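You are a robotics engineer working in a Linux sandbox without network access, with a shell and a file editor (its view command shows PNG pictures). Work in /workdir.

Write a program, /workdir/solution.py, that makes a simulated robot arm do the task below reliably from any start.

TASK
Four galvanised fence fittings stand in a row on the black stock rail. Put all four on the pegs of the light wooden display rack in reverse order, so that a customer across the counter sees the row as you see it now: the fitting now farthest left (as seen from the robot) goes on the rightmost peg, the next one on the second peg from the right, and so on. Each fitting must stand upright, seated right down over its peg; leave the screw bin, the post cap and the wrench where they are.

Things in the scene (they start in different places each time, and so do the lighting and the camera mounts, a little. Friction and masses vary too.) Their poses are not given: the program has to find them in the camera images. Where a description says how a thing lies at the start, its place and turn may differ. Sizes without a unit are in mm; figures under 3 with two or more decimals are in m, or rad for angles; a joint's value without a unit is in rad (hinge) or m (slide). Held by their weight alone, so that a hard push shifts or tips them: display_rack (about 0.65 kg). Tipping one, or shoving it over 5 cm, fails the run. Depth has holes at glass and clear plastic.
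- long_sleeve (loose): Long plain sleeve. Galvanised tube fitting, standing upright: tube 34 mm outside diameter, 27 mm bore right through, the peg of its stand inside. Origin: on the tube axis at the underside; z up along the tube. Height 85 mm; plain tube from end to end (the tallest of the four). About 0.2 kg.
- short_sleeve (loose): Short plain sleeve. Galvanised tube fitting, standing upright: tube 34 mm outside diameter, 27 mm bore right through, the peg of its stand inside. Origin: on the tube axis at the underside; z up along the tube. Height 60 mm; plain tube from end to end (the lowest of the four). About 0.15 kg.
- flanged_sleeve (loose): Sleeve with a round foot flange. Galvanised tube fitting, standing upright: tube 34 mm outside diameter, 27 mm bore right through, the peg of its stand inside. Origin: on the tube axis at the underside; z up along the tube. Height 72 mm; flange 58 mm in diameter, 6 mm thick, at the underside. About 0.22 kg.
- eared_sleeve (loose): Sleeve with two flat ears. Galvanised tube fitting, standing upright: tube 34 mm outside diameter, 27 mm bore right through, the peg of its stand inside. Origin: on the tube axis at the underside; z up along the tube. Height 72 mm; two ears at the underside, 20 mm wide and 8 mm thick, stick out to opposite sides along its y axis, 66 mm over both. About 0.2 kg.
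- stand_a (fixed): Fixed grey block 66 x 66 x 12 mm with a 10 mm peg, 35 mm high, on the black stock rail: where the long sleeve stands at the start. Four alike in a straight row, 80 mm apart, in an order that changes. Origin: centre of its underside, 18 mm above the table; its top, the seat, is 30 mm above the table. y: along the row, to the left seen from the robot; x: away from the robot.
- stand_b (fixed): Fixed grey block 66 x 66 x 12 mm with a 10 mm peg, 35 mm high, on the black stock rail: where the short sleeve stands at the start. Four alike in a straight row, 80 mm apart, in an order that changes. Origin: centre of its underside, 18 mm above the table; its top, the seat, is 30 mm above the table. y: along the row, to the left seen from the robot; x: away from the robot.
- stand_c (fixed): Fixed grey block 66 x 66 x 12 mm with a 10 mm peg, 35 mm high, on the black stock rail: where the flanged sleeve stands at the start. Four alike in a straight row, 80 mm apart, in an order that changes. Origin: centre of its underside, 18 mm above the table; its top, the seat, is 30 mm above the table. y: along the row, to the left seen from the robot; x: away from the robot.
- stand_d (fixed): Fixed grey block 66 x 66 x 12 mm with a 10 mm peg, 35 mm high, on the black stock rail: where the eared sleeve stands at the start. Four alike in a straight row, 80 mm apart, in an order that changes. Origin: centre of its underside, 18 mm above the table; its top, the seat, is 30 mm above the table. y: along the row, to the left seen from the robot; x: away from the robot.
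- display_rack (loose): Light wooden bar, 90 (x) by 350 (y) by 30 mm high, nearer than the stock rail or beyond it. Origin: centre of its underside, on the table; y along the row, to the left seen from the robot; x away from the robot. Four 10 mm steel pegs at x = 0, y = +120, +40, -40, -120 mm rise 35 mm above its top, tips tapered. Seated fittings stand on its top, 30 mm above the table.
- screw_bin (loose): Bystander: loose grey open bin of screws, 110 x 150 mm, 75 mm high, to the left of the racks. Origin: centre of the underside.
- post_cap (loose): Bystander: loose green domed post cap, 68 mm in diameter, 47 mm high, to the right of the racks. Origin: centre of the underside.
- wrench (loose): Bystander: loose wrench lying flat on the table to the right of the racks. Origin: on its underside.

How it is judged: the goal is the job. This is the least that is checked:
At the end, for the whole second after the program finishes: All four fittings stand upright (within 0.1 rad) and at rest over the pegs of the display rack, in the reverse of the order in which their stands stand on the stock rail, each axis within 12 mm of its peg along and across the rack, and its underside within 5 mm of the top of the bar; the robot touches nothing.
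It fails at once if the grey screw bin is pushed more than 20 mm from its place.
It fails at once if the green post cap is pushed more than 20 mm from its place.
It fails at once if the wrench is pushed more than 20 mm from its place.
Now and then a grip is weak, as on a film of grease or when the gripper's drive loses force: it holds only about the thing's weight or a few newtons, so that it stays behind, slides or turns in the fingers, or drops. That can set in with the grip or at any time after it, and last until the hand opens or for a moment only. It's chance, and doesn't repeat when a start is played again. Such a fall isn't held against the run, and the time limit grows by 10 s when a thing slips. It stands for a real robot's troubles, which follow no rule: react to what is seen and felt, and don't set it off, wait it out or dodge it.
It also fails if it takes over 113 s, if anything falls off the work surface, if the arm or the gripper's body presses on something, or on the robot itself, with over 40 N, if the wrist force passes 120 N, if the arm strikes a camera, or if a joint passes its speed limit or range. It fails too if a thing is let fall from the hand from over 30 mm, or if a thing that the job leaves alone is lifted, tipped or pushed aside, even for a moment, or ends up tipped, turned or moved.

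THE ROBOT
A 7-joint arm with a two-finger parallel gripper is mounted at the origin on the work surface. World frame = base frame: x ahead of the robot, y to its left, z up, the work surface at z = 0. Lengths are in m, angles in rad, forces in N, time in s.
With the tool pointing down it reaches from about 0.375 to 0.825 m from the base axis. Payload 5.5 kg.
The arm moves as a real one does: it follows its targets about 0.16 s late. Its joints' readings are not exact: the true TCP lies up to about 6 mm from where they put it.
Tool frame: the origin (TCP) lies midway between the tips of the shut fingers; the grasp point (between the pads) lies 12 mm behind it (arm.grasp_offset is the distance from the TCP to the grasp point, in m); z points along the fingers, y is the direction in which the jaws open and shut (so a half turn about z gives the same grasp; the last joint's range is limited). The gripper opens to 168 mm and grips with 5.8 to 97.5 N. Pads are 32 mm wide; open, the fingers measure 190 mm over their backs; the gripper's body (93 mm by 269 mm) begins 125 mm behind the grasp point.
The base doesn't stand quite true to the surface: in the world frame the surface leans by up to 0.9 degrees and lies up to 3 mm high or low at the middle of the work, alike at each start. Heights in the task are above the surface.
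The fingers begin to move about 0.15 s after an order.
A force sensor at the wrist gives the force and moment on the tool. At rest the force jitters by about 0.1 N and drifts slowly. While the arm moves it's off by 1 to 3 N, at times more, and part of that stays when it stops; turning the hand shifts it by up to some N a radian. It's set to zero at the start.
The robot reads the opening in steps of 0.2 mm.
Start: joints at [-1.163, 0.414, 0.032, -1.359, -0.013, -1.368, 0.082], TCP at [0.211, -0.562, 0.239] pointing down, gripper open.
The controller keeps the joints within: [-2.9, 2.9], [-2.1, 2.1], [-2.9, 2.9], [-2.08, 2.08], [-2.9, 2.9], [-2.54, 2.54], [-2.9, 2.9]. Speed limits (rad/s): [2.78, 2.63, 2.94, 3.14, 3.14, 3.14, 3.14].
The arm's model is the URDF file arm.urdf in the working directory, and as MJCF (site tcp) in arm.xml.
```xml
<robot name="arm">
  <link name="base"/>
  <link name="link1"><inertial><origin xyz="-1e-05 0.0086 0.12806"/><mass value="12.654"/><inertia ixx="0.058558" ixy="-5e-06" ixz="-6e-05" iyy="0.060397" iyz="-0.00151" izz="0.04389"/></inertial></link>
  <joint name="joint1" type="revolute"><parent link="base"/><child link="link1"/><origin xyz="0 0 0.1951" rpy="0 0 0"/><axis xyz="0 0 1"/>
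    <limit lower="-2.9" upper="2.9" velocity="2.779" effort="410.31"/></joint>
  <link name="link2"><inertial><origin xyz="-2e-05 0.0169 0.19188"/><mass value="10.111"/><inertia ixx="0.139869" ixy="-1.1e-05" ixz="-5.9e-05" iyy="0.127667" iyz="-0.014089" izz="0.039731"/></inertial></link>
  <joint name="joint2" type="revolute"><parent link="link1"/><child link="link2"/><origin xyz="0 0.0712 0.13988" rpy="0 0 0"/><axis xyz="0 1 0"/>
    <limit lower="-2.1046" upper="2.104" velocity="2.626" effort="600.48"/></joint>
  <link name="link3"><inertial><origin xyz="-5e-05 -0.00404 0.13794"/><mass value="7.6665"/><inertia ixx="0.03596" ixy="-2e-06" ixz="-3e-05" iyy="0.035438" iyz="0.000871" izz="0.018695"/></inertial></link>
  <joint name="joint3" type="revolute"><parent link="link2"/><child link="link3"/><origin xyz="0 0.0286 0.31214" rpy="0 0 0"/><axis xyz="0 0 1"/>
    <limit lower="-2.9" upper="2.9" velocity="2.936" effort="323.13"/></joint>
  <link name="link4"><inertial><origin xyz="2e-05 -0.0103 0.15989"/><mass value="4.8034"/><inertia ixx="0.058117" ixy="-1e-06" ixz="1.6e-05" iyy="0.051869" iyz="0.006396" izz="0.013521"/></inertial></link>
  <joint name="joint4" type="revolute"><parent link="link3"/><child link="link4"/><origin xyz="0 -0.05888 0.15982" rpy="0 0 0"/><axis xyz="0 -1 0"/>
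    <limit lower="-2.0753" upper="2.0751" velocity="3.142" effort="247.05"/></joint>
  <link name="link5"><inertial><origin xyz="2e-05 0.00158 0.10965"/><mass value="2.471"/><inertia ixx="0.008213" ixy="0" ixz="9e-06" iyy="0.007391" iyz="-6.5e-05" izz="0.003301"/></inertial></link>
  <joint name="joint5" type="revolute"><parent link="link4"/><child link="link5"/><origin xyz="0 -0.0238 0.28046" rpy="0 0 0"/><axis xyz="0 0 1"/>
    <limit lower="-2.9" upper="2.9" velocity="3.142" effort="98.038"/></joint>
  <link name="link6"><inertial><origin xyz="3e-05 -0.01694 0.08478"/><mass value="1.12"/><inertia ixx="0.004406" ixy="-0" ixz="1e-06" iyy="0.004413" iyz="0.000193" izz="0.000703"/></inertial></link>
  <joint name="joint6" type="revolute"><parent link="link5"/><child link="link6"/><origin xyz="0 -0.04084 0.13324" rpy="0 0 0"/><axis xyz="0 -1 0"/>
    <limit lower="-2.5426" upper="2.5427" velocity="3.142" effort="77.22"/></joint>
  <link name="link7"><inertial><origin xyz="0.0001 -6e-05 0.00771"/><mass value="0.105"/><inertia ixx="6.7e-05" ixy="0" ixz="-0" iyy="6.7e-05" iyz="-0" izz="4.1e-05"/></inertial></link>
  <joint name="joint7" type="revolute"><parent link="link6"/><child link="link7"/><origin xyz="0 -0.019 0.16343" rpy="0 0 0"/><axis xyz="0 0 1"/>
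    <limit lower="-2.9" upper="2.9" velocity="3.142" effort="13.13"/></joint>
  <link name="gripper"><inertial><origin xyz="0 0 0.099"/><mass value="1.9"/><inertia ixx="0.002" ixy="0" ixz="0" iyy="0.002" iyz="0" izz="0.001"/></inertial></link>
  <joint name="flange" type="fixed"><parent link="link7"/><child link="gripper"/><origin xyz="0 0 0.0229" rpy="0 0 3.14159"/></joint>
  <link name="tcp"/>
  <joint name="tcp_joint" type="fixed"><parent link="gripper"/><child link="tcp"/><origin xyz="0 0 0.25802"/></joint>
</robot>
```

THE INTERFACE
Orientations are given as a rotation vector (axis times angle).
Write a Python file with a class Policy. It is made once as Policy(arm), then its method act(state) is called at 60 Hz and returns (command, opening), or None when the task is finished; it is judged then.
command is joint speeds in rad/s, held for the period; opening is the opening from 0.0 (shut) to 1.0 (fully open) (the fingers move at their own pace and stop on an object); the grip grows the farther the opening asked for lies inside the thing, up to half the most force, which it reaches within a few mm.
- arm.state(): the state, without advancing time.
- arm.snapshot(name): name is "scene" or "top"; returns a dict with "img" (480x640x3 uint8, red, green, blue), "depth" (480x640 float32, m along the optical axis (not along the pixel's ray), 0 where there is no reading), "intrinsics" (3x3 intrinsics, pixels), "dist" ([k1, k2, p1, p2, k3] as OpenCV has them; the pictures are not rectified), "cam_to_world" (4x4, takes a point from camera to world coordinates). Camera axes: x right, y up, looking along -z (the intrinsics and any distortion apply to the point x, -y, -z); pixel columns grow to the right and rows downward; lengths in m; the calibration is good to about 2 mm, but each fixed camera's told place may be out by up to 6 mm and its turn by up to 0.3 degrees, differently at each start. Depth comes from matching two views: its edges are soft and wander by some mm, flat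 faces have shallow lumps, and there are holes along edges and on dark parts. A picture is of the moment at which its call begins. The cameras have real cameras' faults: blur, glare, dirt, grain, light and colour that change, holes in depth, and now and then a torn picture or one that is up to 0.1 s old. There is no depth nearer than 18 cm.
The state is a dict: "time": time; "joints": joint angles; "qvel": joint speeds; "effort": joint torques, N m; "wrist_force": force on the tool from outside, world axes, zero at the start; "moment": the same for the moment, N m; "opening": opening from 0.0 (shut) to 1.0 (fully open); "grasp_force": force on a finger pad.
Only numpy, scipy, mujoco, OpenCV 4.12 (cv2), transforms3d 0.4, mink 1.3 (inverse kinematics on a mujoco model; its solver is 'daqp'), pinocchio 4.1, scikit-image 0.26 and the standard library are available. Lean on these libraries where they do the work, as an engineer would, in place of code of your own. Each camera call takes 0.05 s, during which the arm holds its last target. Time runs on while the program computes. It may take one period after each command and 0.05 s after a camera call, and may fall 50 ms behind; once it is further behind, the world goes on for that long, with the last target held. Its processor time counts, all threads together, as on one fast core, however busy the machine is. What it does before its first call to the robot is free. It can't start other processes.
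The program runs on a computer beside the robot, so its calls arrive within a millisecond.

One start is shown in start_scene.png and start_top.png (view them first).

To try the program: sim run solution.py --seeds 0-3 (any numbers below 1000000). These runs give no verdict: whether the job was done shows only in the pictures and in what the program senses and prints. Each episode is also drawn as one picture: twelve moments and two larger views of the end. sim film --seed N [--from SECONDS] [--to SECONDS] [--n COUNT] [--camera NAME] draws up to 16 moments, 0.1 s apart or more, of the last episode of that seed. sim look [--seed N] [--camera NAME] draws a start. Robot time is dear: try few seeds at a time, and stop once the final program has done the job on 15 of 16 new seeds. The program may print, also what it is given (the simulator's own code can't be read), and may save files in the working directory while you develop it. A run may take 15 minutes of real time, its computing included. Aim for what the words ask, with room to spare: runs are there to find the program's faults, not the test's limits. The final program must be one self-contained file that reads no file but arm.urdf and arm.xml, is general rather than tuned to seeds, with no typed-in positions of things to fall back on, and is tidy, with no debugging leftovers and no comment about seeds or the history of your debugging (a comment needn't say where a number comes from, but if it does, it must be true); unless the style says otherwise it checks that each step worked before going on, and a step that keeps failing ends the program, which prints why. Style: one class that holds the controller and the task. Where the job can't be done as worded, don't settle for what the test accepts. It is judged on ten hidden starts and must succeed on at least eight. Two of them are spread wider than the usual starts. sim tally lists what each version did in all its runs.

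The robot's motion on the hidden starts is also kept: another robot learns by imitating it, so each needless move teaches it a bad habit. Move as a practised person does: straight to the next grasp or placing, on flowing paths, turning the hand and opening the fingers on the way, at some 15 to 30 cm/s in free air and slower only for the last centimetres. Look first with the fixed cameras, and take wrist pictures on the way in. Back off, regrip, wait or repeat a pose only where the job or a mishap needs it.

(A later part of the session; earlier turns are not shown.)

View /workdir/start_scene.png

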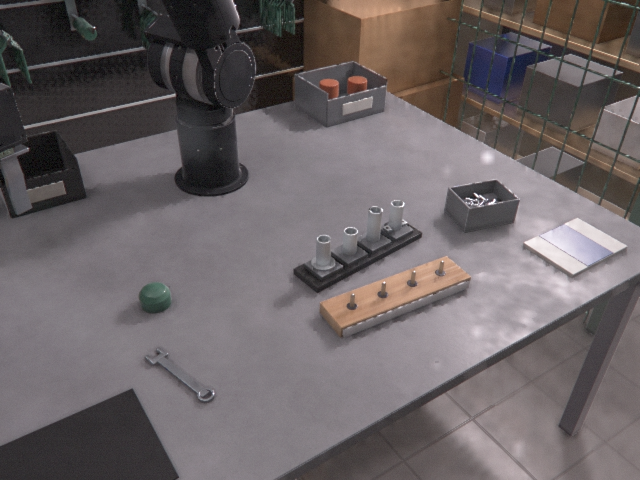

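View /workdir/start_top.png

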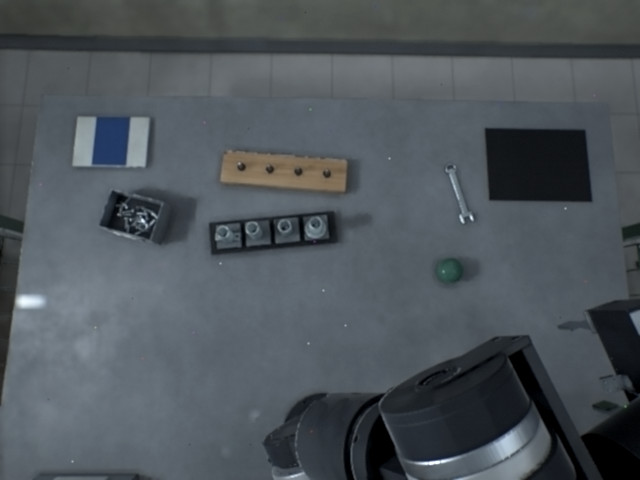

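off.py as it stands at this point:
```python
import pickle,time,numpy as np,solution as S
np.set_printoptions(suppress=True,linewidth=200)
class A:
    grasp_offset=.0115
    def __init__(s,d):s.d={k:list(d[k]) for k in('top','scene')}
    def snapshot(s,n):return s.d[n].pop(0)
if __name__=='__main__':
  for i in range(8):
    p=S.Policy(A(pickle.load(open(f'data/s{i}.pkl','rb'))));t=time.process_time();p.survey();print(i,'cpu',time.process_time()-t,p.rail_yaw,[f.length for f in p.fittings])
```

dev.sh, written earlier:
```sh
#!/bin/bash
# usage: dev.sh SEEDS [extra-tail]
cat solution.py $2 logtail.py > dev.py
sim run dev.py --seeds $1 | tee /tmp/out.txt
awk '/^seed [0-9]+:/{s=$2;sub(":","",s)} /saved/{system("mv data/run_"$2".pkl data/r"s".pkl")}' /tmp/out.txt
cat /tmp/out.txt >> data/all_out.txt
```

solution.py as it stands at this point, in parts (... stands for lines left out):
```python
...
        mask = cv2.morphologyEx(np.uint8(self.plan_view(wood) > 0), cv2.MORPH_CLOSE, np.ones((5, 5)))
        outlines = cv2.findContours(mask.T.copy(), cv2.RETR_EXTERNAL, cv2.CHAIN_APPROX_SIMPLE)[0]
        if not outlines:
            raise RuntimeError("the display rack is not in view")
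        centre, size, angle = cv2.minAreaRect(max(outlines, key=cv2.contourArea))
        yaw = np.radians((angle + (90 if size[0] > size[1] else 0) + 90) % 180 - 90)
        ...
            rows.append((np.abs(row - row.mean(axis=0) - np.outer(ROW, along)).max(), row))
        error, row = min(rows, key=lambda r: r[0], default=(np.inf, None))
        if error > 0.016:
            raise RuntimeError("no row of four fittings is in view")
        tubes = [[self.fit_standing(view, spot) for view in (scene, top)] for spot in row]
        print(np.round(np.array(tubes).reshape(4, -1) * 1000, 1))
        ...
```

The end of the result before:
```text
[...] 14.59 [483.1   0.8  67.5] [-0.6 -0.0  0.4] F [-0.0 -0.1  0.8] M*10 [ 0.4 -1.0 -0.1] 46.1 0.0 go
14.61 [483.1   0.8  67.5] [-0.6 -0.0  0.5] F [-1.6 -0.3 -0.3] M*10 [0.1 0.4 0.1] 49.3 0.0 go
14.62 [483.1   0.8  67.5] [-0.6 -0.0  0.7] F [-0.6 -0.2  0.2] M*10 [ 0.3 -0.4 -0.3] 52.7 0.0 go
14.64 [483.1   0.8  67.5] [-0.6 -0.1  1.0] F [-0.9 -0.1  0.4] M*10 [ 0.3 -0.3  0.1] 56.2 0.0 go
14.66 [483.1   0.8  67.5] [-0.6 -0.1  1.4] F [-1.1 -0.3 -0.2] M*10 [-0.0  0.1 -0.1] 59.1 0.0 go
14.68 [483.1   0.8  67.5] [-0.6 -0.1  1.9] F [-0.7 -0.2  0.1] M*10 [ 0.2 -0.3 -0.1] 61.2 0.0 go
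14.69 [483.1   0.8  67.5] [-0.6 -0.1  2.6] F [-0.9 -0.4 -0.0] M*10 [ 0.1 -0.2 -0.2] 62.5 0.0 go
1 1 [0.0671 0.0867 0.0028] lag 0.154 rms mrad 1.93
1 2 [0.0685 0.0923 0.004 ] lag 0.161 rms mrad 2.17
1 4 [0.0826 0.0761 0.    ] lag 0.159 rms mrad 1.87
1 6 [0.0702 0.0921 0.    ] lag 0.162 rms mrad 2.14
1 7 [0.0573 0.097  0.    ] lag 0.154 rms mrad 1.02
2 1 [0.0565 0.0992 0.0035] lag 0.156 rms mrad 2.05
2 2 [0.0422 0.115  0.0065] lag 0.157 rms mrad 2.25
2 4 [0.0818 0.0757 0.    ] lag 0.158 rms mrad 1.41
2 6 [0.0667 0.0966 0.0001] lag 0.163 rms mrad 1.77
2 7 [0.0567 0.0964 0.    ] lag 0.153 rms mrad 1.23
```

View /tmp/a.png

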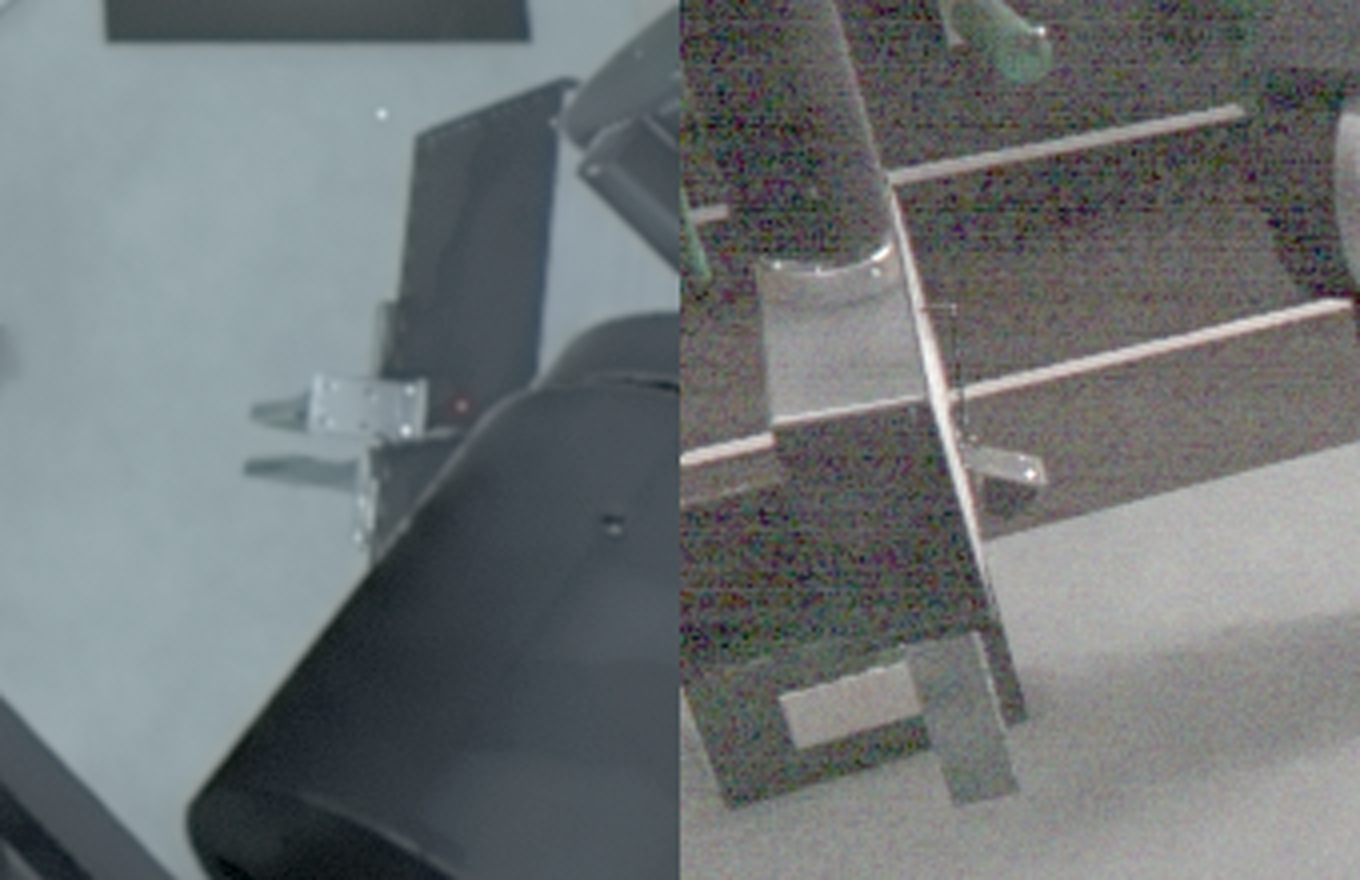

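```bash
cd /workdir; cp solution.py v1_solution.txt; cat > solution.py <<'E'
"""Move four fence fittings from the stock rail onto the display rack, in reverse order.

All geometry is in the table frame: the scene camera's idea of the world, levelled so that the
work surface is z = 0. The top camera is tied to that frame by the rack, and the arm by sightings
of the gripper's body. A hand pose is the grasp point and the tool's rotation. Units: m, rad, N, s.
"""
from collections import deque
from itertools import combinations, islice, product
from types import SimpleNamespace

import cv2
import mink
import mujoco
import numpy as np
from scipy import ndimage
from scipy.optimize import least_squares
from scipy.spatial import KDTree
from scipy.spatial.transform import Rotation
from scipy.special import expit
from skimage.feature import peak_local_max

DT = 1 / 60
UP = np.array([0.0, 0.0, 1.0])

# The things
SEAT = 0.030                                    # top of the stands and of the rack
PEG_HEIGHT, PEG_RADIUS, WASHER_RADIUS = 0.035, 0.005, 0.011
ROW = np.array([0.12, 0.04, -0.04, -0.12])      # pegs along the rail or the rack, left to right
TUBE_RADIUS, BORE_RADIUS = 0.017, 0.0135
FOOT_RADIUS, FOOT_HEIGHT = 0.031, 0.007         # one disc stands for the flange or the ears
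LENGTHS = (0.060, 0.072, 0.072, 0.085)          # the middle two have a foot

# The hand, in tool axes from the grasp point
STROKE = 0.168
OPEN = 0.066
SQUEEZE = 0.002                                 # a moderate grip: it slides before the wrist is overloaded
BODY_FACES = np.array([0.030, 0.1345, 0.243])   # side, end and top of the gripper's body
SENSOR = np.array([0.0, 0.0, -0.1475])          # the point about which the moment is read
BODY_BOXES = (((-0.063, -0.135, -0.245), (0.031, 0.135, -0.125)),
              ((-0.045, -0.045, -0.370), (0.045, 0.045, -0.245)),
              ((-0.090, -0.090, -0.500), (0.090, 0.090, -0.370)))

# Motion
FAST, NEAR, THREAD, TOUCH = 0.30, 0.12, 0.04, 0.013     # free air, round a fitting, down a peg, onto the seat
ACCELERATION, TURN_RATE = 0.7, 0.9
HIGH = 0.20                                     # a hand this high clears everything and hides little
CONTACT, KNOCK = 7.0, 20.0
MAX_TRIES = 6

# The part of the table that is searched (low and high corner), and the grid laid over it
AREA = np.array([[0.20, -0.55], [0.95, 0.60]])
CELL = 0.0025


class Policy:
    def __init__(self, arm):
        self.arm = arm
        model = mujoco.MjModel.from_xml_path("arm.xml")
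        self.target, self.measured, self.trial = (mink.Configuration(model) for _ in range(3))
        self.hand_task = mink.FrameTask("tcp", "site", position_cost=1.0, orientation_cost=0.5)
        self.elbow_task = mink.PostureTask(model, cost=np.array([0, 0, 0.01, 0, 0.002, 0, 0]), gain=0.02)
        self.elbow_task.set_target(np.zeros(7))
        self.limits = [mink.ConfigurationLimit(model, gain=0.3, min_distance_from_limits=0.03),
                       mink.VelocityLimit(model, {f"joint{i}": 2.0 for i in range(1, 8)})]
        self.cameras = {}
        self.hand_sightings = 0
        self.wrenches = deque(maxlen=24)
        self.gap = STROKE
        self.script = self.run()

    def act(self, state):
        self.state = state
        self.wrenches.append(np.r_[state["wrist_force"], state["moment"]])
        try:
            return next(self.script, None)
        except RuntimeError as reason:
            self.report(f"giving up: {reason}")
            return None

    def report(self, text):
        print(f"{self.state['time']:5.1f} s  {text}")

    # ------------------------------------------------------------------ the task

    def run(self):
        """Yield one command per period until all four fittings are seen on their pegs."""
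        for tries_left in (2, 1, 0):
            try:
                self.survey()
                break
            except RuntimeError:
                if not tries_left:
                    raise
        self.target.update(self.state["joints"])
        self.position, self.rotation = self.home = self.hand_pose()
        while todo := [f for f in self.fittings if not self.is_over(f, self.peg(self.rack, f.slot))]:
            fitting = min(todo, key=lambda f: (self.is_in_stock(f), np.linalg.norm(f.base - self.position)))
            fitting.tries += 1
            if fitting.tries > MAX_TRIES:
                raise RuntimeError(f"{fitting.name} is not on its peg after {MAX_TRIES} tries")
            yield from self.transfer(fitting)
            if all(self.is_over(f, self.peg(self.rack, f.slot)) for f in self.fittings):
                view = yield from self.rise_and_look()
                if not all(self.seen_over(view, f, self.peg(self.rack, f.slot)) for f in self.fittings):
                    yield from self.search()
        self.report("all four fittings stand on the display rack")

    def transfer(self, fitting):
        """One try at moving a fitting; whatever happens, its recorded pose is up to date afterwards."""
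        in_stock = self.is_in_stock(fitting)
        plan = self.plan_from_stock(fitting) if in_stock else self.plan_recovery(fitting)
        outcome = yield from self.pick(fitting, plan)
        if outcome == "held":
            outcome = yield from self.carry(fitting, plan)
        self.report(f"{fitting.name}: {outcome}")
        yield from self.release(plan.gap)
        if outcome == "seated":
            fitting.base, fitting.axis = plan.base, UP
        elif outcome == "laid down":
            yield from self.search()
        elif not (outcome == "weak grip, put back" and in_stock):
            view = yield from self.rise_and_look()
            pegs = self.peg(self.rail, 3 - fitting.slot), self.peg(self.rack, fitting.slot)
            if not any(self.seen_over(view, fitting, peg) for peg in pegs):
                yield from self.search()

    def pick(self, fitting, plan):
        """Reach round the fitting and grip it."""
        self.gap = plan.gap
        if (yield from self.follow(self.path_in(plan), self.knocked)):
            return "knocked on the way in"
        if not self.hand_sightings:
            yield from self.wait(0.15)
            self.calibrate_hand()
            error = (plan.pick[0] - self.position) * (1, 1, 0)
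            if np.any(np.abs(self.rotation.inv().apply(error)[:2]) > (0.008, 0.0035)):
                yield from self.follow(self.line(self.position + error, NEAR))
        self.gap = plan.width - 0.012
        yield from self.wait(0.2)
        if self.is_in_stock(fitting):
            self.calibrate_hand()
        yield from self.wait(1.0, lambda: self.state["grasp_force"] > 5 and self.jaws() < plan.width + 0.002)
        yield from self.wait(0.05)
        if self.state["grasp_force"] < 1 or abs(self.jaws() - plan.width) > 0.005:
            return "missed"
        self.gap = self.jaws() - SQUEEZE
        return "held"

    def carry(self, fitting, plan):
        """Carry the gripped fitting to the plan's goal and lower it until it bears, minding the grip."""
        position, rotation = self.hand_pose()
        jaw = rotation.apply([0, 1, 0])
        middle = fitting.base + fitting.axis * fitting.length / 2
        fitting.base = fitting.base - jaw * ((middle - position) @ jaw)     # the jaws have centred it
        goal = plan.base - (plan.place[1] * rotation.inv()).apply(fitting.base - position)

        def weak_at_start():
            return self.state["grasp_force"] < WEAK and np.linalg.norm((self.position - position)[:2]) < 0.012

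        def bears():
            return self.load()[2] > CONTACT and np.linalg.norm(self.hand_pose()[0] - goal) < PEG_HEIGHT + 0.012

        path = self.path_across(fitting, plan, (self.position, self.rotation), goal)
        yield from self.follow(path, lambda: self.is_empty() or self.knocked() or weak_at_start() or bears())
        if weak_at_start() and not self.is_empty():
            self.halt()
            yield from self.lower(position, overtravel=0)
            return "slipped out" if self.is_empty() else "weak grip, put back"
        for _ in range(4):
            if self.is_empty():
                return "slipped out"
            self.halt()
            miss = self.position - goal
            if np.linalg.norm(miss[:2]) < 0.01 and miss[2] < 0.024:
                return "seated" if plan.to_peg else "laid down"
            yield from self.wait(0.07)
            shift = self.contact_point(SEAT + PEG_HEIGHT) - self.position - (plan.base - goal)
            if plan.to_peg and self.peg_is_covered(plan.base):
                return "seated"                                             # it had slid down in the fingers
            self.report(f"{fitting.name}: caught {miss[2] * 1000:.0f} mm above its seat")
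            if plan.to_peg and np.linalg.norm(miss[:2]) < 0.01:
                goal = goal + np.r_[shift[:2], 0] * 0.01 / max(np.linalg.norm(shift[:2]), 0.01)
                lift = 0.005
            else:
                lift = 0.03
            yield from self.follow(self.line(self.position + lift * UP, NEAR))
            yield from self.follow(self.line(np.r_[goal[:2], self.position[2]], NEAR, plan.place[1]), self.is_empty)
            yield from self.lower(goal)
        raise RuntimeError(f"{fitting.name} will not go down onto its seat")

    def lower(self, goal, overtravel=0.005):
        path = self.line(goal - overtravel * UP, THREAD, slow=[(overtravel + 0.002, TOUCH)])
        yield from self.follow(path, lambda: self.is_empty() or self.load()[2] > CONTACT)

    def release(self, gap):
        if not self.is_empty():
            self.halt()
        self.gap = gap
        yield from self.wait(0.6, lambda: self.state["grasp_force"] < 0.5)

    def rise_and_look(self):
        yield from self.follow(self.line(np.r_[self.position[:2], max(HIGH, self.position[2])], FAST))
        return self.look("scene", 2)

    def search(self):
        """Clear both cameras' view, then find the rack and every fitting anew."""
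        yield from self.follow(self.arc((self.position, self.rotation), self.home, HIGH, 0.07 * UP, 0 * UP))
        yield from self.wait(0.15)
        scene, top = self.look("scene", 3), self.look("top", 3)
        self.follow_rack(top)
        strays = [f for f in self.fittings if not (self.seen_over(scene, f, self.peg(self.rack, f.slot))
                                                   or self.seen_over(scene, f, self.peg(self.rail, 3 - f.slot)))]
        points = np.vstack([scene.points[scene.smooth], top.points[top.smooth]])
        points = points[self.is_raised(points)]
        points = points[KDTree(self.obstacles(strays)).query(points, distance_upper_bound=0.01)[0] > 0.006]
        for fitting in strays:
            points = self.find_stray(fitting, points)
            self.report(f"{fitting.name}: found at {fitting.base.round(3)}, axis {fitting.axis.round(2)}")

    @staticmethod
    def peg(row, slot):
        """Foot of a peg of the rack or the rail, whose pose is (x, y, yaw)."""
        x, y, yaw = row
        return np.array([x - ROW[slot] * np.sin(yaw), y + ROW[slot] * np.cos(yaw), SEAT])

    @staticmethod
    def is_over(fitting, peg):
        return fitting.axis[2] > 0.99 and np.linalg.norm(fitting.base - peg) < 0.015

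    def is_in_stock(self, fitting):
        return any(self.is_over(fitting, self.peg(self.rail, slot)) for slot in range(4))

    # ------------------------------------------------------------------ touch

    def jaws(self):
        return self.state["opening"] * STROKE

    def is_empty(self):
        return self.state["grasp_force"] < 0.3 and self.jaws() < self.gap + 0.0006

    def load(self):
        """Recent change of the wrist force and moment, which is free of the sensor's slow errors."""
        return self.wrenches[-1] - np.median(self.wrenches, axis=0)

    def knocked(self):
        return np.linalg.norm(self.load()[:3]) > KNOCK and np.linalg.norm(self.state["wrist_force"]) > KNOCK

    def contact_point(self, height):
        """Where the line of action of the felt load crosses the given height."""
        force, moment = np.split(self.load(), 2)
        position, rotation = self.hand_pose()
        point = position + rotation.apply(SENSOR) + np.cross(force, moment) / (force @ force)
        return point + force * (height - point[2]) / max(force[2], 1.0)

    # ------------------------------------------------------------------ planning

    @staticmethod
    def pointing_down(yaw):
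        """Tool rotation with the jaws opening along the given heading."""
        return Rotation.from_euler("xz", [np.pi, yaw - np.pi / 2])

    def plan_from_stock(self, fitting):
        """Grip from above, over the centre of mass, with the jaws across the row."""
        hold = (fitting.length / 2 + 0.008) * UP
        peg = self.peg(self.rack, fitting.slot)
        return SimpleNamespace(pick=(fitting.base + hold, self.pointing_down(self.rail[2])),
                               place=(peg + hold, self.pointing_down(self.rack[2])),
                               width=2 * TUBE_RADIUS, gap=OPEN, base=peg, to_peg=True, routine=True)

    def plan_recovery(self, fitting):
        """Stand a stray fitting on its peg in one grip or, failing that, lay it where the next grip can."""
        obstacles = self.obstacles([fitting])
        for margin in (0.004, 0.001):
            for to_peg in (True, False):
                goals = [(self.peg(self.rack, fitting.slot), UP)] if to_peg else self.free_spots(fitting, obstacles)
                grips = (grip for grip in self.grips(fitting, to_peg)
                         if self.hand_fits(grip.pick, grip.gap, obstacles, margin))
                for grip, (base, axis) in product(islice(grips, 12), goals):
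                    places = (pose for pose in self.placings(fitting, grip.pick, base, axis)
                              if self.hand_fits(pose, grip.gap, obstacles, margin + 0.004))
                    for place in islice(places, 2):
                        plan = SimpleNamespace(**vars(grip), place=place, base=base, to_peg=to_peg, routine=False)
                        path = self.path_in(plan) + self.path_across(fitting, plan, plan.pick, place[0])
                        if self.can_follow(path, plan.gap, obstacles):
                            return plan
        raise RuntimeError(f"{fitting.name} lies where the hand cannot take it")

    def grips(self, fitting, to_peg):
        """Reachable grips on a fitting in any attitude, best first."""
        frame = Rotation.align_vectors(fitting.axis, UP)[0]
        level = np.arctan2(fitting.axis[1], fitting.axis[0]) if fitting.axis[2] < 1 else self.rack[2]
        middle = fitting.base + fitting.axis * fitting.length / 2
        options = []
        for roll in level + np.radians(np.arange(0, 360, 15)):
            along = frame * self.pointing_down(roll)
            for slant in np.radians([0, 20, -20, 35, -35, 45, -45, 55, -55, 65, -65] + [90, -90] * (not to_peg)):
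                rotation = along * Rotation.from_euler("y", slant)
                outwards = along.apply([-np.sign(slant), 0, 0])
                for shift, back, gap in product((0.006, 0.018), (0, 0.004, 0.007) if slant else (0,), (0.058, 0.046)):
                    cost = to_peg * slant ** 2 + 20 * shift + 10 * back - 20 * gap
                    options.append((cost, middle + shift * fitting.axis + back * outwards, rotation, 2 * TUBE_RADIUS, gap))
            if not to_peg:
                for side, shift in product((1, -1), (0, 0.007, -0.007)):        # end to end
                    rotation = along * Rotation.from_euler("x", side * np.pi / 2)
                    options.append((0.3 + 20 * abs(shift), middle + rotation.apply([shift, 0, -0.002]), rotation,
                                    fitting.length, fitting.length + 0.024))
        axes = Rotation.concatenate([option[2] for option in options]).as_matrix()
        tilt = np.arccos(np.clip(-axes[:, 2, 2], -1, 1))
        cost = np.array([option[0] for option in options]) + tilt ** 2 + 3 * axes[:, 2, 1] ** 2 + 0.1 * axes[:, 1, 1]
        for index in np.argsort(cost):
            _, position, rotation, width, gap = options[index]
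            if tilt[index] < 1.1 and self.in_reach(position, rotation):
                yield SimpleNamespace(pick=(position, rotation), width=width, gap=gap)

    def placings(self, fitting, pick, base, axis):
        """Reachable hand poses that bring the gripped fitting to the given base and axis, best first."""
        turns = (Rotation.from_rotvec(np.radians(np.arange(0, 360, 15))[:, None] * axis)
                 * Rotation.align_vectors(axis, fitting.axis)[0])
        rotations = turns * pick[1]
        positions = base + turns.apply(pick[0] - fitting.base)
        tilt = np.arccos(np.clip(-rotations.apply(UP)[:, 2], -1, 1))
        return [(positions[i], rotations[i]) for i in np.argsort(3 * tilt + turns.magnitude())
                if tilt[i] < 1.2 and self.in_reach(positions[i], rotations[i])]

    def free_spots(self, fitting, obstacles):
        """A roomy spot on the table, with both ways of lying there side-on to the robot."""
        radius, bearing = np.mgrid[0.52:0.70:0.02, -0.6:0.6:0.03].reshape(2, -1)
        spots = np.c_[radius * np.cos(bearing), radius * np.sin(bearing)]
        room = np.minimum(KDTree(obstacles[:, :2]).query(spots)[0], 0.11)
        best = np.argmax(room - 0.05 * np.linalg.norm(spots - fitting.base[:2], axis=1))
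        across = np.array([-np.sin(bearing[best]), np.cos(bearing[best]), 0])
        axes = sorted((across, -across), key=lambda axis: -axis @ fitting.axis)
        return [(np.r_[spots[best], TUBE_RADIUS + 0.003] - axis * fitting.length / 2, axis) for axis in axes]

    @staticmethod
    def in_reach(position, rotation):
        """Quick test of the distance from the shoulder to the wrist."""
        return 0.47 < np.linalg.norm(position - 0.433 * rotation.apply(UP) - 0.335 * UP) < 0.86

    def obstacles(self, ignored):
        """Points on everything that stands on the table, less the ignored fittings."""
        parts = [self.fixtures, self.rack_points]
        for row, slot in product((self.rack, self.rail), range(4)):
            parts.append(self.shell(self.peg(row, slot), UP, PEG_RADIUS, PEG_HEIGHT))
        for f in self.fittings:
            if not any(f is other for other in ignored):
                parts += [self.shell(f.base, f.axis, radius, f.length) for radius in (TUBE_RADIUS, 0.008)]
                if f.footed:
                    parts += [self.shell(f.base, f.axis, radius, FOOT_HEIGHT) for radius in (FOOT_RADIUS, 0.024)]
        return np.vstack(parts)

    @staticmethod
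    def shell(base, axis, radius, length):
        angle, height = np.meshgrid(np.arange(0, 2 * np.pi, 0.005 / radius), np.linspace(0, length, int(length / 0.005) + 2))
        points = np.c_[radius * np.cos(angle.ravel()), radius * np.sin(angle.ravel()), height.ravel()]
        return base + Rotation.align_vectors(axis, UP)[0].apply(points)

    @staticmethod
    def hand_fits(pose, gap, obstacles, margin):
        """Whether the open fingers keep the margin from the table and the obstacles, and the body more."""
        position, axes = pose[0], pose[1].as_matrix()
        fingers = (((-0.016, -gap / 2 - 0.011, -0.040), (0.016, gap / 2 + 0.011, 0.0115)),
                   ((-0.020, -gap / 2 - 0.022, -0.125), (0.020, gap / 2 + 0.022, -0.040)))
        local = (obstacles - position) @ axes
        for box, room in [(box, margin) for box in fingers] + [(box, margin + 0.008) for box in BODY_BOXES]:
            centre, half = np.mean(box, axis=0), np.ptp(box, axis=0) / 2
            if position[2] + axes[2] @ centre - np.abs(axes[2]) @ half < min(room, 0.003):
                return False
            near = local[np.abs(local[:, 2] - centre[2]) < half[2] + room]
            if np.any(np.all(np.abs(near - centre) < half + room, axis=1)):
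                return False
        return True

    def can_follow(self, path, gap, obstacles):
        """Rehearse a path on the arm's model."""
        self.trial.update(self.target.q)
        for pose in path[::6]:
            self.solve(self.trial, *pose, 5 * DT)
            if np.linalg.norm(self.hand_task.compute_error(self.trial)) > 0.012:
                return False
        return all(self.hand_fits(pose, gap, obstacles, -0.002) for pose in path[::6])

    def path_in(self, plan):
        start = self.position, self.rotation
        upright = self.rotation.apply(UP)[2] < -0.98
        if plan.routine and upright:
            return self.arc(start, plan.pick, SEAT + max(LENGTHS) + 0.04, 0.045 * UP, 0.045 * UP, [(0.03, NEAR)])
        jaw = plan.pick[1].apply([0, 1, 0])
        return self.arc(start, plan.pick, HIGH, 0.08 * UP, 0.09 * (UP - jaw * jaw[2]),
                        [(0.05, NEAR), (0.025, NEAR if plan.routine else THREAD)])

    def path_across(self, fitting, plan, start, goal):
        """From the grip to a little below the goal, so that the seat is felt."""
        end = goal - 0.005 * UP, plan.place[1]
        slow = [(PEG_HEIGHT + 0.009, THREAD), (0.007, TOUCH)]
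        if not plan.routine:
            rise = 0.04 * fitting.axis * np.sign(fitting.axis[2]) if 0.8 < abs(fitting.axis[2]) < 1 else 0.09 * UP
            return self.arc(start, end, HIGH, rise, 0.08 * UP, slow)
        way = np.linspace(start[0][:2], goal[:2], 60)
        tops = [f.length for f in self.fittings
                if f is not fitting and np.linalg.norm(way - f.base[:2], axis=1).min() < 0.066]
        cruise = goal[2] + max(tops + [PEG_HEIGHT + 0.008]) + 0.03
        return self.arc(start, end, cruise, (PEG_HEIGHT + 0.003) * UP, (PEG_HEIGHT + 0.015) * UP, slow)

    # ------------------------------------------------------------------ vision

    def look(self, name, count=1):
        """Median of some pictures: rays, colours and table-frame points of the pixels over the work area."""
        shots = [self.arm.snapshot(name) for _ in range(count)]
        if name not in self.cameras:
            self.cameras[name] = self.level_camera(shots[0])
        camera = self.cameras[name]
        depths = np.stack([shot["depth"][camera.window] for shot in shots])
        valid = np.count_nonzero(depths, axis=0)
        depths = np.sort(np.where(depths > 0, depths, np.nan), axis=0)
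        depth = np.take_along_axis(depths, np.stack([(valid - 1) // 2, valid // 2]), axis=0).mean(axis=0)
        picture = np.zeros(camera.window.shape, np.float32)
        picture[camera.window] = np.nan_to_num(depth)
        step = cv2.morphologyEx(picture, cv2.MORPH_GRADIENT, cv2.getStructuringElement(cv2.MORPH_CROSS, (3, 3)))
        return SimpleNamespace(camera=camera, shots=shots, points=camera.eye + camera.rays * depth[:, None],
                               smooth=step[camera.window] < 0.014)

    @staticmethod
    def level_camera(shot):
        """Fit the table in a depth picture, and give the camera's place and rays relative to it."""
        rows, columns = shot["depth"].shape
        pixels = np.mgrid[:columns, :rows].T.astype(np.float32).reshape(-1, 1, 2)
        flat = cv2.undistortPoints(pixels, shot["intrinsics"], np.asarray(shot["dist"])).reshape(rows, columns, 2)
        pose = shot["cam_to_world"]
        eye, rays = pose[:3, 3], np.dstack([flat[..., 0], -flat[..., 1], -np.ones((rows, columns))]) @ pose[:3, :3].T
        points = (eye + rays[::3, ::3] * shot["depth"][::3, ::3, None]).reshape(-1, 3)
        middle = np.r_[AREA.mean(axis=0), 0]
        points = points[np.all(np.abs(points - middle) < (0.3, 0.45, 0.05), axis=1)]
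        if len(points) < 500:
            raise RuntimeError("the table is not in view")
        design = np.c_[(points - middle)[:, :2], np.ones(len(points))]
        plane = np.array([0, 0, np.median(points[:, 2])])
        for tolerance in (0.012, 0.006, 0.004, 0.004):
            near = np.abs(design @ plane - points[:, 2]) < tolerance
            plane = np.linalg.lstsq(design[near], points[near, 2], rcond=None)[0]
        lean = Rotation.from_rotvec([plane[1], -plane[0], 0])
        origin = middle + plane[2] * UP - lean.apply(middle)
        eye, rays = lean.inv().apply(eye - origin), rays @ lean.as_matrix()
        window = np.zeros((rows, columns), bool)
        for height in (0.0, 0.35):
            hits = eye[:2] + rays[..., :2] * ((height - eye[2]) / rays[..., 2:])
            window |= np.all((hits > AREA[0]) & (hits < AREA[1]), axis=2)
        return SimpleNamespace(eye=eye, rays=rays[window], window=window, lean=lean, origin=origin)

    @staticmethod
    def is_raised(points):
        return np.all((points > np.r_[AREA[0], 0.006]) & (points < np.r_[AREA[1], 0.16]), axis=1)

    @staticmethod
    def plan_view(points):
        """Number of points over each cell of the work area."""
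        shape = np.round((AREA[1] - AREA[0]) / CELL).astype(int)
        return np.histogram2d(points[:, 0], points[:, 1], bins=shape, range=AREA.T)[0].astype(np.float32)

    def survey(self):
        """Find the rack, the row of fittings and everything else on the table."""
        self.cameras.clear()
        scene, top = self.look("scene", 3), self.look("top", 3)
        self.rack, rack_from_top = self.find_rack(scene), self.find_rack(top)
        shift = np.r_[(self.rack - rack_from_top)[:2], 0]
        if np.linalg.norm(shift) > 0.03 or abs(self.rack[2] - rack_from_top[2]) > 0.04:
            raise RuntimeError("the cameras disagree about the display rack")
        self.rack[2] = (self.rack[2] + rack_from_top[2]) / 2
        top.camera.eye += shift
        top.points += shift
        self.outline = self.rack_outline(top)[0]
        self.lean = Rotation.concatenate([scene.camera.lean, top.camera.lean]).mean()
        self.origin = (scene.camera.origin + top.camera.origin - shift) / 2
        self.find_row(scene, top)

        points = np.vstack([scene.points[scene.smooth], top.points])
        points = points[self.is_raised(points)]
        under_fitting = KDTree([f.base[:2] for f in self.fittings]).query(points[:, :2])[0] < 0.042
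        points[under_fitting, 2] = np.minimum(points[under_fitting, 2], SEAT)
        points = points[np.unique(np.round(points / 0.004) @ (1e6, 1e3, 1), return_index=True)[1]]
        local = Rotation.from_euler("z", -self.rack[2]).apply(points - np.r_[self.rack[:2], 0])
        on_rack = np.all(np.abs(local[:, :2]) < (0.055, 0.185), axis=1)
        self.fixtures, self.rack_points = points[~on_rack], points[on_rack]

    def rack_outline(self, view):
        """Rough pose of the wooden top; also the pixels' colours and where their rays meet its plane."""
        camera, height = view.camera, view.points[:, 2]
        colour = np.mean([shot["img"][camera.window] for shot in view.shots], axis=0)
        warmth = (colour[:, 0] - colour[:, 2]) / (colour[:, 0] + colour[:, 2] + 1)
        warmth -= np.median(warmth[np.abs(height) < 0.004])
        hits = camera.eye[:2] + camera.rays[:, :2] * ((SEAT - camera.eye[2]) / camera.rays[:, 2:])
        wood = np.uint8(self.plan_view(hits[(warmth > 0.07) & (np.abs(height - SEAT) < 0.006)]) > 0)
        wood = cv2.morphologyEx(wood, cv2.MORPH_CLOSE, np.ones((3, 3)))
        wood = cv2.morphologyEx(wood, cv2.MORPH_OPEN, np.ones((5, 5)))
        labels = ndimage.label(cv2.dilate(wood, np.ones((1, 25))))[0] * wood
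        if not labels.any():
            raise RuntimeError("the display rack is not in view")
        cells = np.argwhere(labels == np.argmax(np.bincount(labels[labels > 0])))
        centre, size, angle = cv2.minAreaRect(np.float32(cells))
        yaw = np.radians((angle + (90 if size[0] > size[1] else 0) + 90) % 180 - 90)
        return np.r_[AREA[0] + (np.array(centre) + 0.5) * CELL, yaw], colour, hits

    def find_rack(self, view):
        """Refine the outline's pose by matching a drawing of the four pegs and their washers to the picture."""
        guess, colour, hits = self.rack_outline(view)
        eye, patches = view.camera.eye, []
        for slot in range(4):
            foot = self.peg(guess, slot)[:2]
            shaft = (foot - eye[:2]) * (PEG_HEIGHT - PEG_RADIUS) / (eye[2] - SEAT - PEG_HEIGHT)
            near = np.hypot(*(hits - foot - shaft / 2).T) < 0.022 + np.linalg.norm(shaft) / 2
            near &= np.abs((hits - foot) @ (np.cos(guess[2]), np.sin(guess[2]))) < 0.035
            patches.append((hits[near], colour[near], shaft))

        def mismatch(rack):
            errors = []
            for slot, (spots, seen, shaft) in enumerate(patches):
                spots = spots - self.peg(rack, slot)[:2]
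                along = np.clip(spots @ shaft / (shaft @ shaft), 0, 1)
                peg = expit((PEG_RADIUS - np.linalg.norm(spots - along[:, None] * shaft, axis=1)) / 0.0013)
                washer = expit((WASHER_RADIUS - np.linalg.norm(spots, axis=1)) / 0.0013) * (1 - peg)
                layers = np.c_[peg, washer, 1 - peg - washer]
                errors.append((layers @ np.linalg.lstsq(layers, seen, rcond=None)[0] - seen).ravel())
            return np.concatenate(errors)

        return least_squares(mismatch, guess, x_scale=(0.001, 0.001, 0.01), ftol=1e-4, max_nfev=20).x

    def follow_rack(self, top):
        """Take account of any shove that the rack has had."""
        change = self.rack_outline(top)[0] - self.outline
        if np.linalg.norm(change * (1, 1, ROW[0])) > 0.0025:
            centre = np.r_[self.rack[:2], 0]
            turned = Rotation.from_euler("z", change[2]).apply(self.rack_points - centre)
            self.rack_points = turned + centre + change * (1, 1, 0)
            self.rack, self.outline = self.rack + change, self.outline + change
            self.report(f"the rack has shifted by {change.round(3)}")

    def find_row(self, scene, top):
        """Find four tubes in a row, tell their lengths by their heights, and give each the mirrored peg."""
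        radius = np.hypot(*np.mgrid[-15:16, -15:16]) * CELL
        ring = np.float32((radius > 0.009) & (radius < 0.021)) - np.float32((radius > 0.026) & (radius < 0.038))
        points = np.vstack([scene.points, top.points])
        tall = points[(points[:, 2] > 0.06) & (points[:, 2] < 0.125)]
        score = cv2.filter2D(np.minimum(self.plan_view(tall), 3), -1, ring)
        peaks = AREA[0] + (peak_local_max(score, min_distance=16, num_peaks=9, threshold_abs=50) + 0.5) * CELL
        rows = []
        for row in map(np.array, combinations(sorted(peaks, key=lambda peak: -peak[1]), 4)):
            along = ROW @ row / np.linalg.norm(ROW @ row)
            rows.append((np.abs(row - row.mean(axis=0) - np.outer(ROW, along)).max(), row))
        error, row = min(rows, key=lambda entry: entry[0], default=(np.inf, []))
        tubes = np.array([(self.fit_standing(scene.points, spot) + self.fit_standing(top.points, spot)) / 2 for spot in row])
        if error > 0.016 or np.isnan(tubes).any():
            raise RuntimeError("no row of four fittings is in view")
        ranks = np.argsort(np.argsort(tubes[:, 2]))
        self.fittings = [SimpleNamespace(name=f"fitting {stand + 1}", base=np.r_[tube[:2], SEAT], axis=UP, tries=0,
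                                         length=LENGTHS[rank], footed=rank in (1, 2), slot=3 - stand)
                         for stand, (tube, rank) in enumerate(zip(tubes, ranks))]
        along = ROW @ tubes[:, :2]
        self.rail = np.r_[tubes[:, :2].mean(axis=0), np.arctan2(-along[0], along[1])]

    @staticmethod
    def fit_standing(points, spot):
        """Fit an upright tube at seat height: x, y, height of the top, share of the points on its wall."""
        points = points[(points[:, 2] > SEAT + 0.018) & (points[:, 2] < 0.16)]
        points = points[np.linalg.norm(points[:, :2] - spot[:2], axis=1) < 0.032]
        if len(points) < 50:
            return np.full(4, np.nan)
        fit = least_squares(lambda xy: np.linalg.norm(points[:, :2] - xy, axis=1) - 0.016, spot[:2],
                            loss="cauchy", f_scale=0.002, x_scale=0.001, ftol=1e-4)
        return np.r_[fit.x, np.percentile(points[:, 2], 95) + 0.004, np.mean(np.abs(fit.fun) < 0.004)]

    def seen_over(self, scene, fitting, peg):
        """Whether the fitting is seen standing, right down, over the peg; if so its pose is noted."""
        x, y, top, share = self.fit_standing(scene.points[scene.smooth], peg)
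        seen = np.hypot(x - peg[0], y - peg[1]) < 0.014 and abs(top - SEAT - fitting.length) < 0.007 and share > 0.65
        if seen:
            fitting.base, fitting.axis = np.array([x, y, SEAT]), UP
        return seen

    def peg_is_covered(self, peg):
        """Whether a tube's wall is seen round the lower half of the peg."""
        scene = self.look("scene", 2)
        x, y, z = (scene.points[scene.smooth] - peg).T
        return np.count_nonzero((np.abs(np.hypot(x, y) - 0.019) < 0.009) & (z > 0.008) & (z < 0.02)) > 20

    def find_stray(self, fitting, points):
        """Fit the fitting, in any attitude, to the largest clump of unexplained points; return the rest."""
        labels = ndimage.label(cv2.dilate(np.uint8(self.plan_view(points) > 0), np.ones((3, 3))))[0]
        labels = labels[tuple(((points[:, :2] - AREA[0]) / CELL).astype(int).T)]
        member = labels == np.argmax(np.bincount(labels[points[:, 2] > 0.012], minlength=1))
        clump = points[member]
        if len(clump) < 80:
            raise RuntimeError(f"{fitting.name} is nowhere to be seen")
        half = fitting.length / 2

        def distances(pose):
            axis = pose[3:] / np.linalg.norm(pose[3:])
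            along = (clump - pose[:3]) @ axis
            radius = np.linalg.norm(clump - pose[:3] - along[:, None] * axis, axis=1)
            beyond = np.maximum(np.abs(along) - half + 0.001, 0)
            result = np.hypot(radius - TUBE_RADIUS + 0.001, beyond)
            if fitting.footed:
                foot = np.hypot(np.maximum(radius - FOOT_RADIUS, 0), along + half - FOOT_HEIGHT / 2)
                result = np.minimum(result, np.hypot(0.6 * foot, 0.001))
            return result

        centre = clump.mean(axis=0)
        longest = np.linalg.svd(clump - centre, full_matrices=False)[2][0]
        starts = [longest, UP] + [np.array([np.cos(a), np.sin(a), 0]) for a in np.radians([0, 60, 120])]
        fit = min((least_squares(distances, np.r_[centre - 0.01 * UP, sign * axis], loss="soft_l1", f_scale=0.002,
                                 x_scale=[0.001] * 3 + [0.04] * 3, ftol=1e-3, max_nfev=25)
                   for axis in starts for sign in ((1, -1) if fitting.footed else (1,))), key=lambda fit: fit.cost)
        middle, axis = fit.x[:3], fit.x[3:] / np.linalg.norm(fit.x[3:])
        if not fitting.footed:
            # The ends of a plain tube look alike: its top is the higher end, or the one that toppled away.
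            away = UP if abs(axis[2]) > 0.5 else (middle - fitting.base) * (1, 1, 0)
            axis = axis if axis @ away > 0 else -axis
        if abs(axis[2]) > 0.98:
            axis = np.sign(axis[2]) * UP
        fitting.base, fitting.axis = middle - half * axis, axis
        return points[~member]

    def calibrate_hand(self):
        """Compare the gripper's body as seen with where the joints put it, and shift the arm's frame to suit."""
        view = self.look("scene")
        position, rotation = self.hand_pose()
        points = (view.points[view.points[:, 2] > 0.2] - position) @ rotation.as_matrix()
        faces = np.sign(rotation.inv().apply(view.camera.eye - position)) * BODY_FACES
        error = np.zeros(3)
        for tolerance in (0.02, 0.005):
            x, y, z = np.abs(points - error).T
            flank = (z > 0.165) & (z < 0.225)
            for k, patch in enumerate((flank & (y < 0.11), flank & (x < 0.02), (x < 0.02) & (y > 0.05) & (y < 0.12))):
                offsets = points[patch, k] - faces[k]
                offsets = offsets[np.abs(offsets - error[k]) < tolerance]
                if len(offsets) > 40:
                    error[k] = np.median(offsets)
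        self.hand_sightings += 1
        error = rotation.apply(error) / min(self.hand_sightings, 3)
        self.origin = self.origin - self.lean.apply(error)
        self.position = self.position + error

    # ------------------------------------------------------------------ motion

    def hand_pose(self):
        self.measured.update(self.state["joints"])
        pose = self.measured.get_transform_frame_to_world("tcp", "site").as_matrix()
        grasp_point = pose[:3, 3] - self.arm.grasp_offset * pose[:3, 2]
        return self.lean.inv().apply(grasp_point - self.origin), self.lean.inv() * Rotation.from_matrix(pose[:3, :3])

    def solve(self, configuration, position, rotation, period):
        """Move a model of the arm towards a hand pose for one period; return the joint speeds."""
        axes = (self.lean * rotation).as_matrix()
        tcp = self.origin + self.lean.apply(position) + self.arm.grasp_offset * axes[:, 2]
        self.hand_task.set_target(mink.SE3.from_rotation_and_translation(mink.SO3.from_matrix(axes), tcp))
        speeds = mink.solve_ik(configuration, [self.hand_task, self.elbow_task], period, "daqp",
                               damping=1e-5, limits=self.limits)
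        configuration.integrate_inplace(speeds, period)
        return speeds

    def follow(self, path, stop=lambda: False):
        """Yield the commands for a path; return whether it was cut short."""
        for pose in path:
            if stop():
                return True
            self.position, self.rotation = pose
            yield self.solve(self.target, *pose, DT), self.gap / STROKE
        return False

    def wait(self, seconds, until=lambda: False):
        yield from self.follow([(self.position, self.rotation)] * round(seconds / DT), until)

    def halt(self):
        """Take the target, which runs ahead of the arm, back to where the hand is."""
        self.position = self.hand_pose()[0]

    def line(self, goal, speed, rotation=None, slow=()):
        points = np.linspace(self.position, goal, 3)
        return self.timed(points, [0, 0.5, 1], self.rotation, self.rotation if rotation is None else rotation,
                          [(np.inf, speed), *slow])

    def arc(self, start, goal, cruise, rise, drop, slow=()):
        """Leave along `rise`, cross at the cruising height and arrive against `drop`, with rounded corners."""
        lift, entry = start[0] + rise * (start[0][2] < cruise - rise[2]), goal[0] + drop
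        first, second = (np.r_[point[:2], max(cruise, point[2])] for point in (lift, entry))
        blend = (second - first) * min(0.5, 0.07 / max(np.linalg.norm(second - first), 1e-6))
        t = np.linspace(0, 1, 60)[:, None]
        bezier = np.hstack([(1 - t) ** 2, 2 * t * (1 - t), t ** 2])
        middle = np.vstack([bezier @ [lift, first, first + blend], bezier @ [second - blend, second, entry]])
        run = np.r_[0, np.cumsum(np.linalg.norm(np.diff(middle, axis=0), axis=1) + 1e-9)]
        return self.timed(np.vstack([start[0], middle, goal[0]]), np.r_[0, run / run[-1], 1], start[1], goal[1], slow)

    def timed(self, points, share, first, last, slow):
        """Sample a polyline once a period, from rest to rest.

        `share` says for each point how far the turn from `first` to `last` has got;
        `slow` lists (distance from the end, speed limit).
        """
        run = np.r_[0, np.cumsum(np.linalg.norm(np.diff(points, axis=0), axis=1) + 1e-7)]
        even, step = np.linspace(0, run[-1], int(run[-1] / 0.001) + 5, retstep=True)
        points = np.column_stack([np.interp(even, run, column) for column in points.T])
        share = (1 - np.cos(np.pi * np.interp(even, run, share))) / 2
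        # Turns are blended about the middle of the last joint's range, so they never wind it up.
        neutral = self.pointing_down(np.pi / 2)
        first, last = (first * neutral.inv()).as_rotvec(), (last * neutral.inv()).as_rotvec()

        bend = np.linalg.norm(np.gradient(np.gradient(points, step, axis=0), step, axis=0), axis=1)
        speeds = np.min([np.full(len(even), FAST),
                         np.sqrt(ACCELERATION * even),          # a soft start keeps the joints in step
                         np.sqrt(1.5 * ACCELERATION / (ndimage.uniform_filter1d(bend, 15) + 1e-3)),
                         TURN_RATE / (np.gradient(share, step) * np.linalg.norm(last - first) + 1e-6)], axis=0)
        for distance, speed in slow:
            speeds = np.where(run[-1] - even <= distance, np.minimum(speeds, speed), speeds)
        speeds[-1] = 0
        ramp = 2 * ACCELERATION * even
        squared = np.minimum.accumulate(speeds ** 2 - ramp) + ramp
        speeds = np.sqrt(np.maximum(np.minimum.accumulate((squared + ramp)[::-1])[::-1] - ramp, 0))
        times = np.r_[0, np.cumsum(2 * step / (speeds[1:] + speeds[:-1]))]

        ticks = np.arange(-3 * DT, times[-1] + 5 * DT, DT)
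        samples = np.column_stack([np.interp(ticks, times, column) for column in (*points.T, share)])
        samples = ndimage.uniform_filter1d(samples, 9, axis=0, mode="nearest")
        return list(zip(samples[:, :3], Rotation.from_rotvec(first + samples[:, 3:] * (last - first)) * neutral))
E
sed -i 's/^CONTACT, KNOCK = 7.0, 20.0/CONTACT, KNOCK, WEAK = 7.0, 20.0, 18.0/' solution.py
cat > t_grip.py <<'E'

_P0=Policy
class Policy(_P0):
    def carry(s,f,plan):
        w=s.jaws()
        for d in (6,4,3,2.5,2,1.5,1,.5,1,1.5,2,2.5,3,4):
            s.gap=w-d/1000
            yield from s.wait(.35)
            print(d,round(s.jaws()*1000,1),round(s.state['grasp_force'],1))
        s.gap=OPEN
        yield from s.wait(.4)
        raise RuntimeError('grip probe done')
E
cp data/r1.pkl data/old1.pkl; cp data/r2.pkl data/old2.pkl; ./dev.sh 4 t_grip.py
cat > off2.py <<'E'
import pickle,time,sys,numpy as np,solution as S
np.set_printoptions(suppress=True,linewidth=200,precision=1)
class A:
    grasp_offset=.0115
    def __init__(s,sh):s.load(sh)
    def load(s,sh):s.d={k:[x[2] for x in sh if x[0]==k] for k in('top','scene')}
    def snapshot(s,n):return s.d[n].pop(0)
if __name__=='__main__':
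  E=[]
  for n in sys.argv[1:]:
    d=pickle.load(open(f'data/{n}.pkl','rb'));a=A(d['shots']);p=S.Policy(a);p.survey();p.rack=d['rack'];a.d['scene']=a.d['scene'][-2:];v=p.look('scene',2)
    e=np.array([(p.fit_standing(v.points[v.smooth],p.peg(p.rack,f.slot))-np.r_[p.peg(p.rack,f.slot)+S.UP*f.length,0])*(1000,1000,1000,100) for f in p.fittings]);E+=list(e)
    print(n,*e)
  print('mean',np.nanmean(E,0),'sd',np.nanstd(E,0),'max r',np.nanmax(np.hypot(*np.array(E)[:,:2].T)))
E
python off2.py old1 old2; OMP_NUM_THREADS=1 python off.py
```

```text
seed 4: stopped at 0.36 s: the program stopped with an error, or used up its computing time (0.36 s, 0.06 s of it while the program computed)
  peaks (forces smoothed over 0.04 s; joint_speed as a share of its limit): {'wrist_N': 0.07, 'joint_speed': 0.0}
  printed:
    Traceback (most recent call last):
      File "/workdir/dev.py", line 756, in act
        s._log.append(dict(st,tag=s.tag or '/'.join(names[1:]),o=s.opening,pt=s.position.copy(),p=p,R=R.as_matrix(),qt=s.target.q.copy(),origin=s.origin.copy()))
                                                                 ^^^^^^^^^
    AttributeError: 'Policy' object has no attribute 'opening'
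1 run
old1 [ 1.7 -0.5  0.3 88.8] [ 0.8 -3.9 -2.9 83.4] [ 0.5  0.9 -0.8 86.7] [-3.7 -6.9  1.4 85.4]
old2 [ 0.4  1.1 -0.8 89.7] [-3.2  0.8  0.1 86.7] [-2.   1.3 -0.7 83.8] [-2.3 -6.5 -0.2 79.6]
mean [-1.  -1.7 -0.5 85.5] sd [1.9 3.3 1.1 3. ] max r 7.79945254218381
Traceback (most recent call last):
  File "/workdir/off.py", line 9, in <module>
    p=S.Policy(A(pickle.load(open(f'data/s{i}.pkl','rb'))));t=time.process_time();p.survey();print(i,'cpu',time.process_time()-t,p.rail_yaw,[f.length for f in p.fittings])
                                                                                                                                 ^^^^^^^^^^
AttributeError: 'Policy' object has no attribute 'rail_yaw'
```

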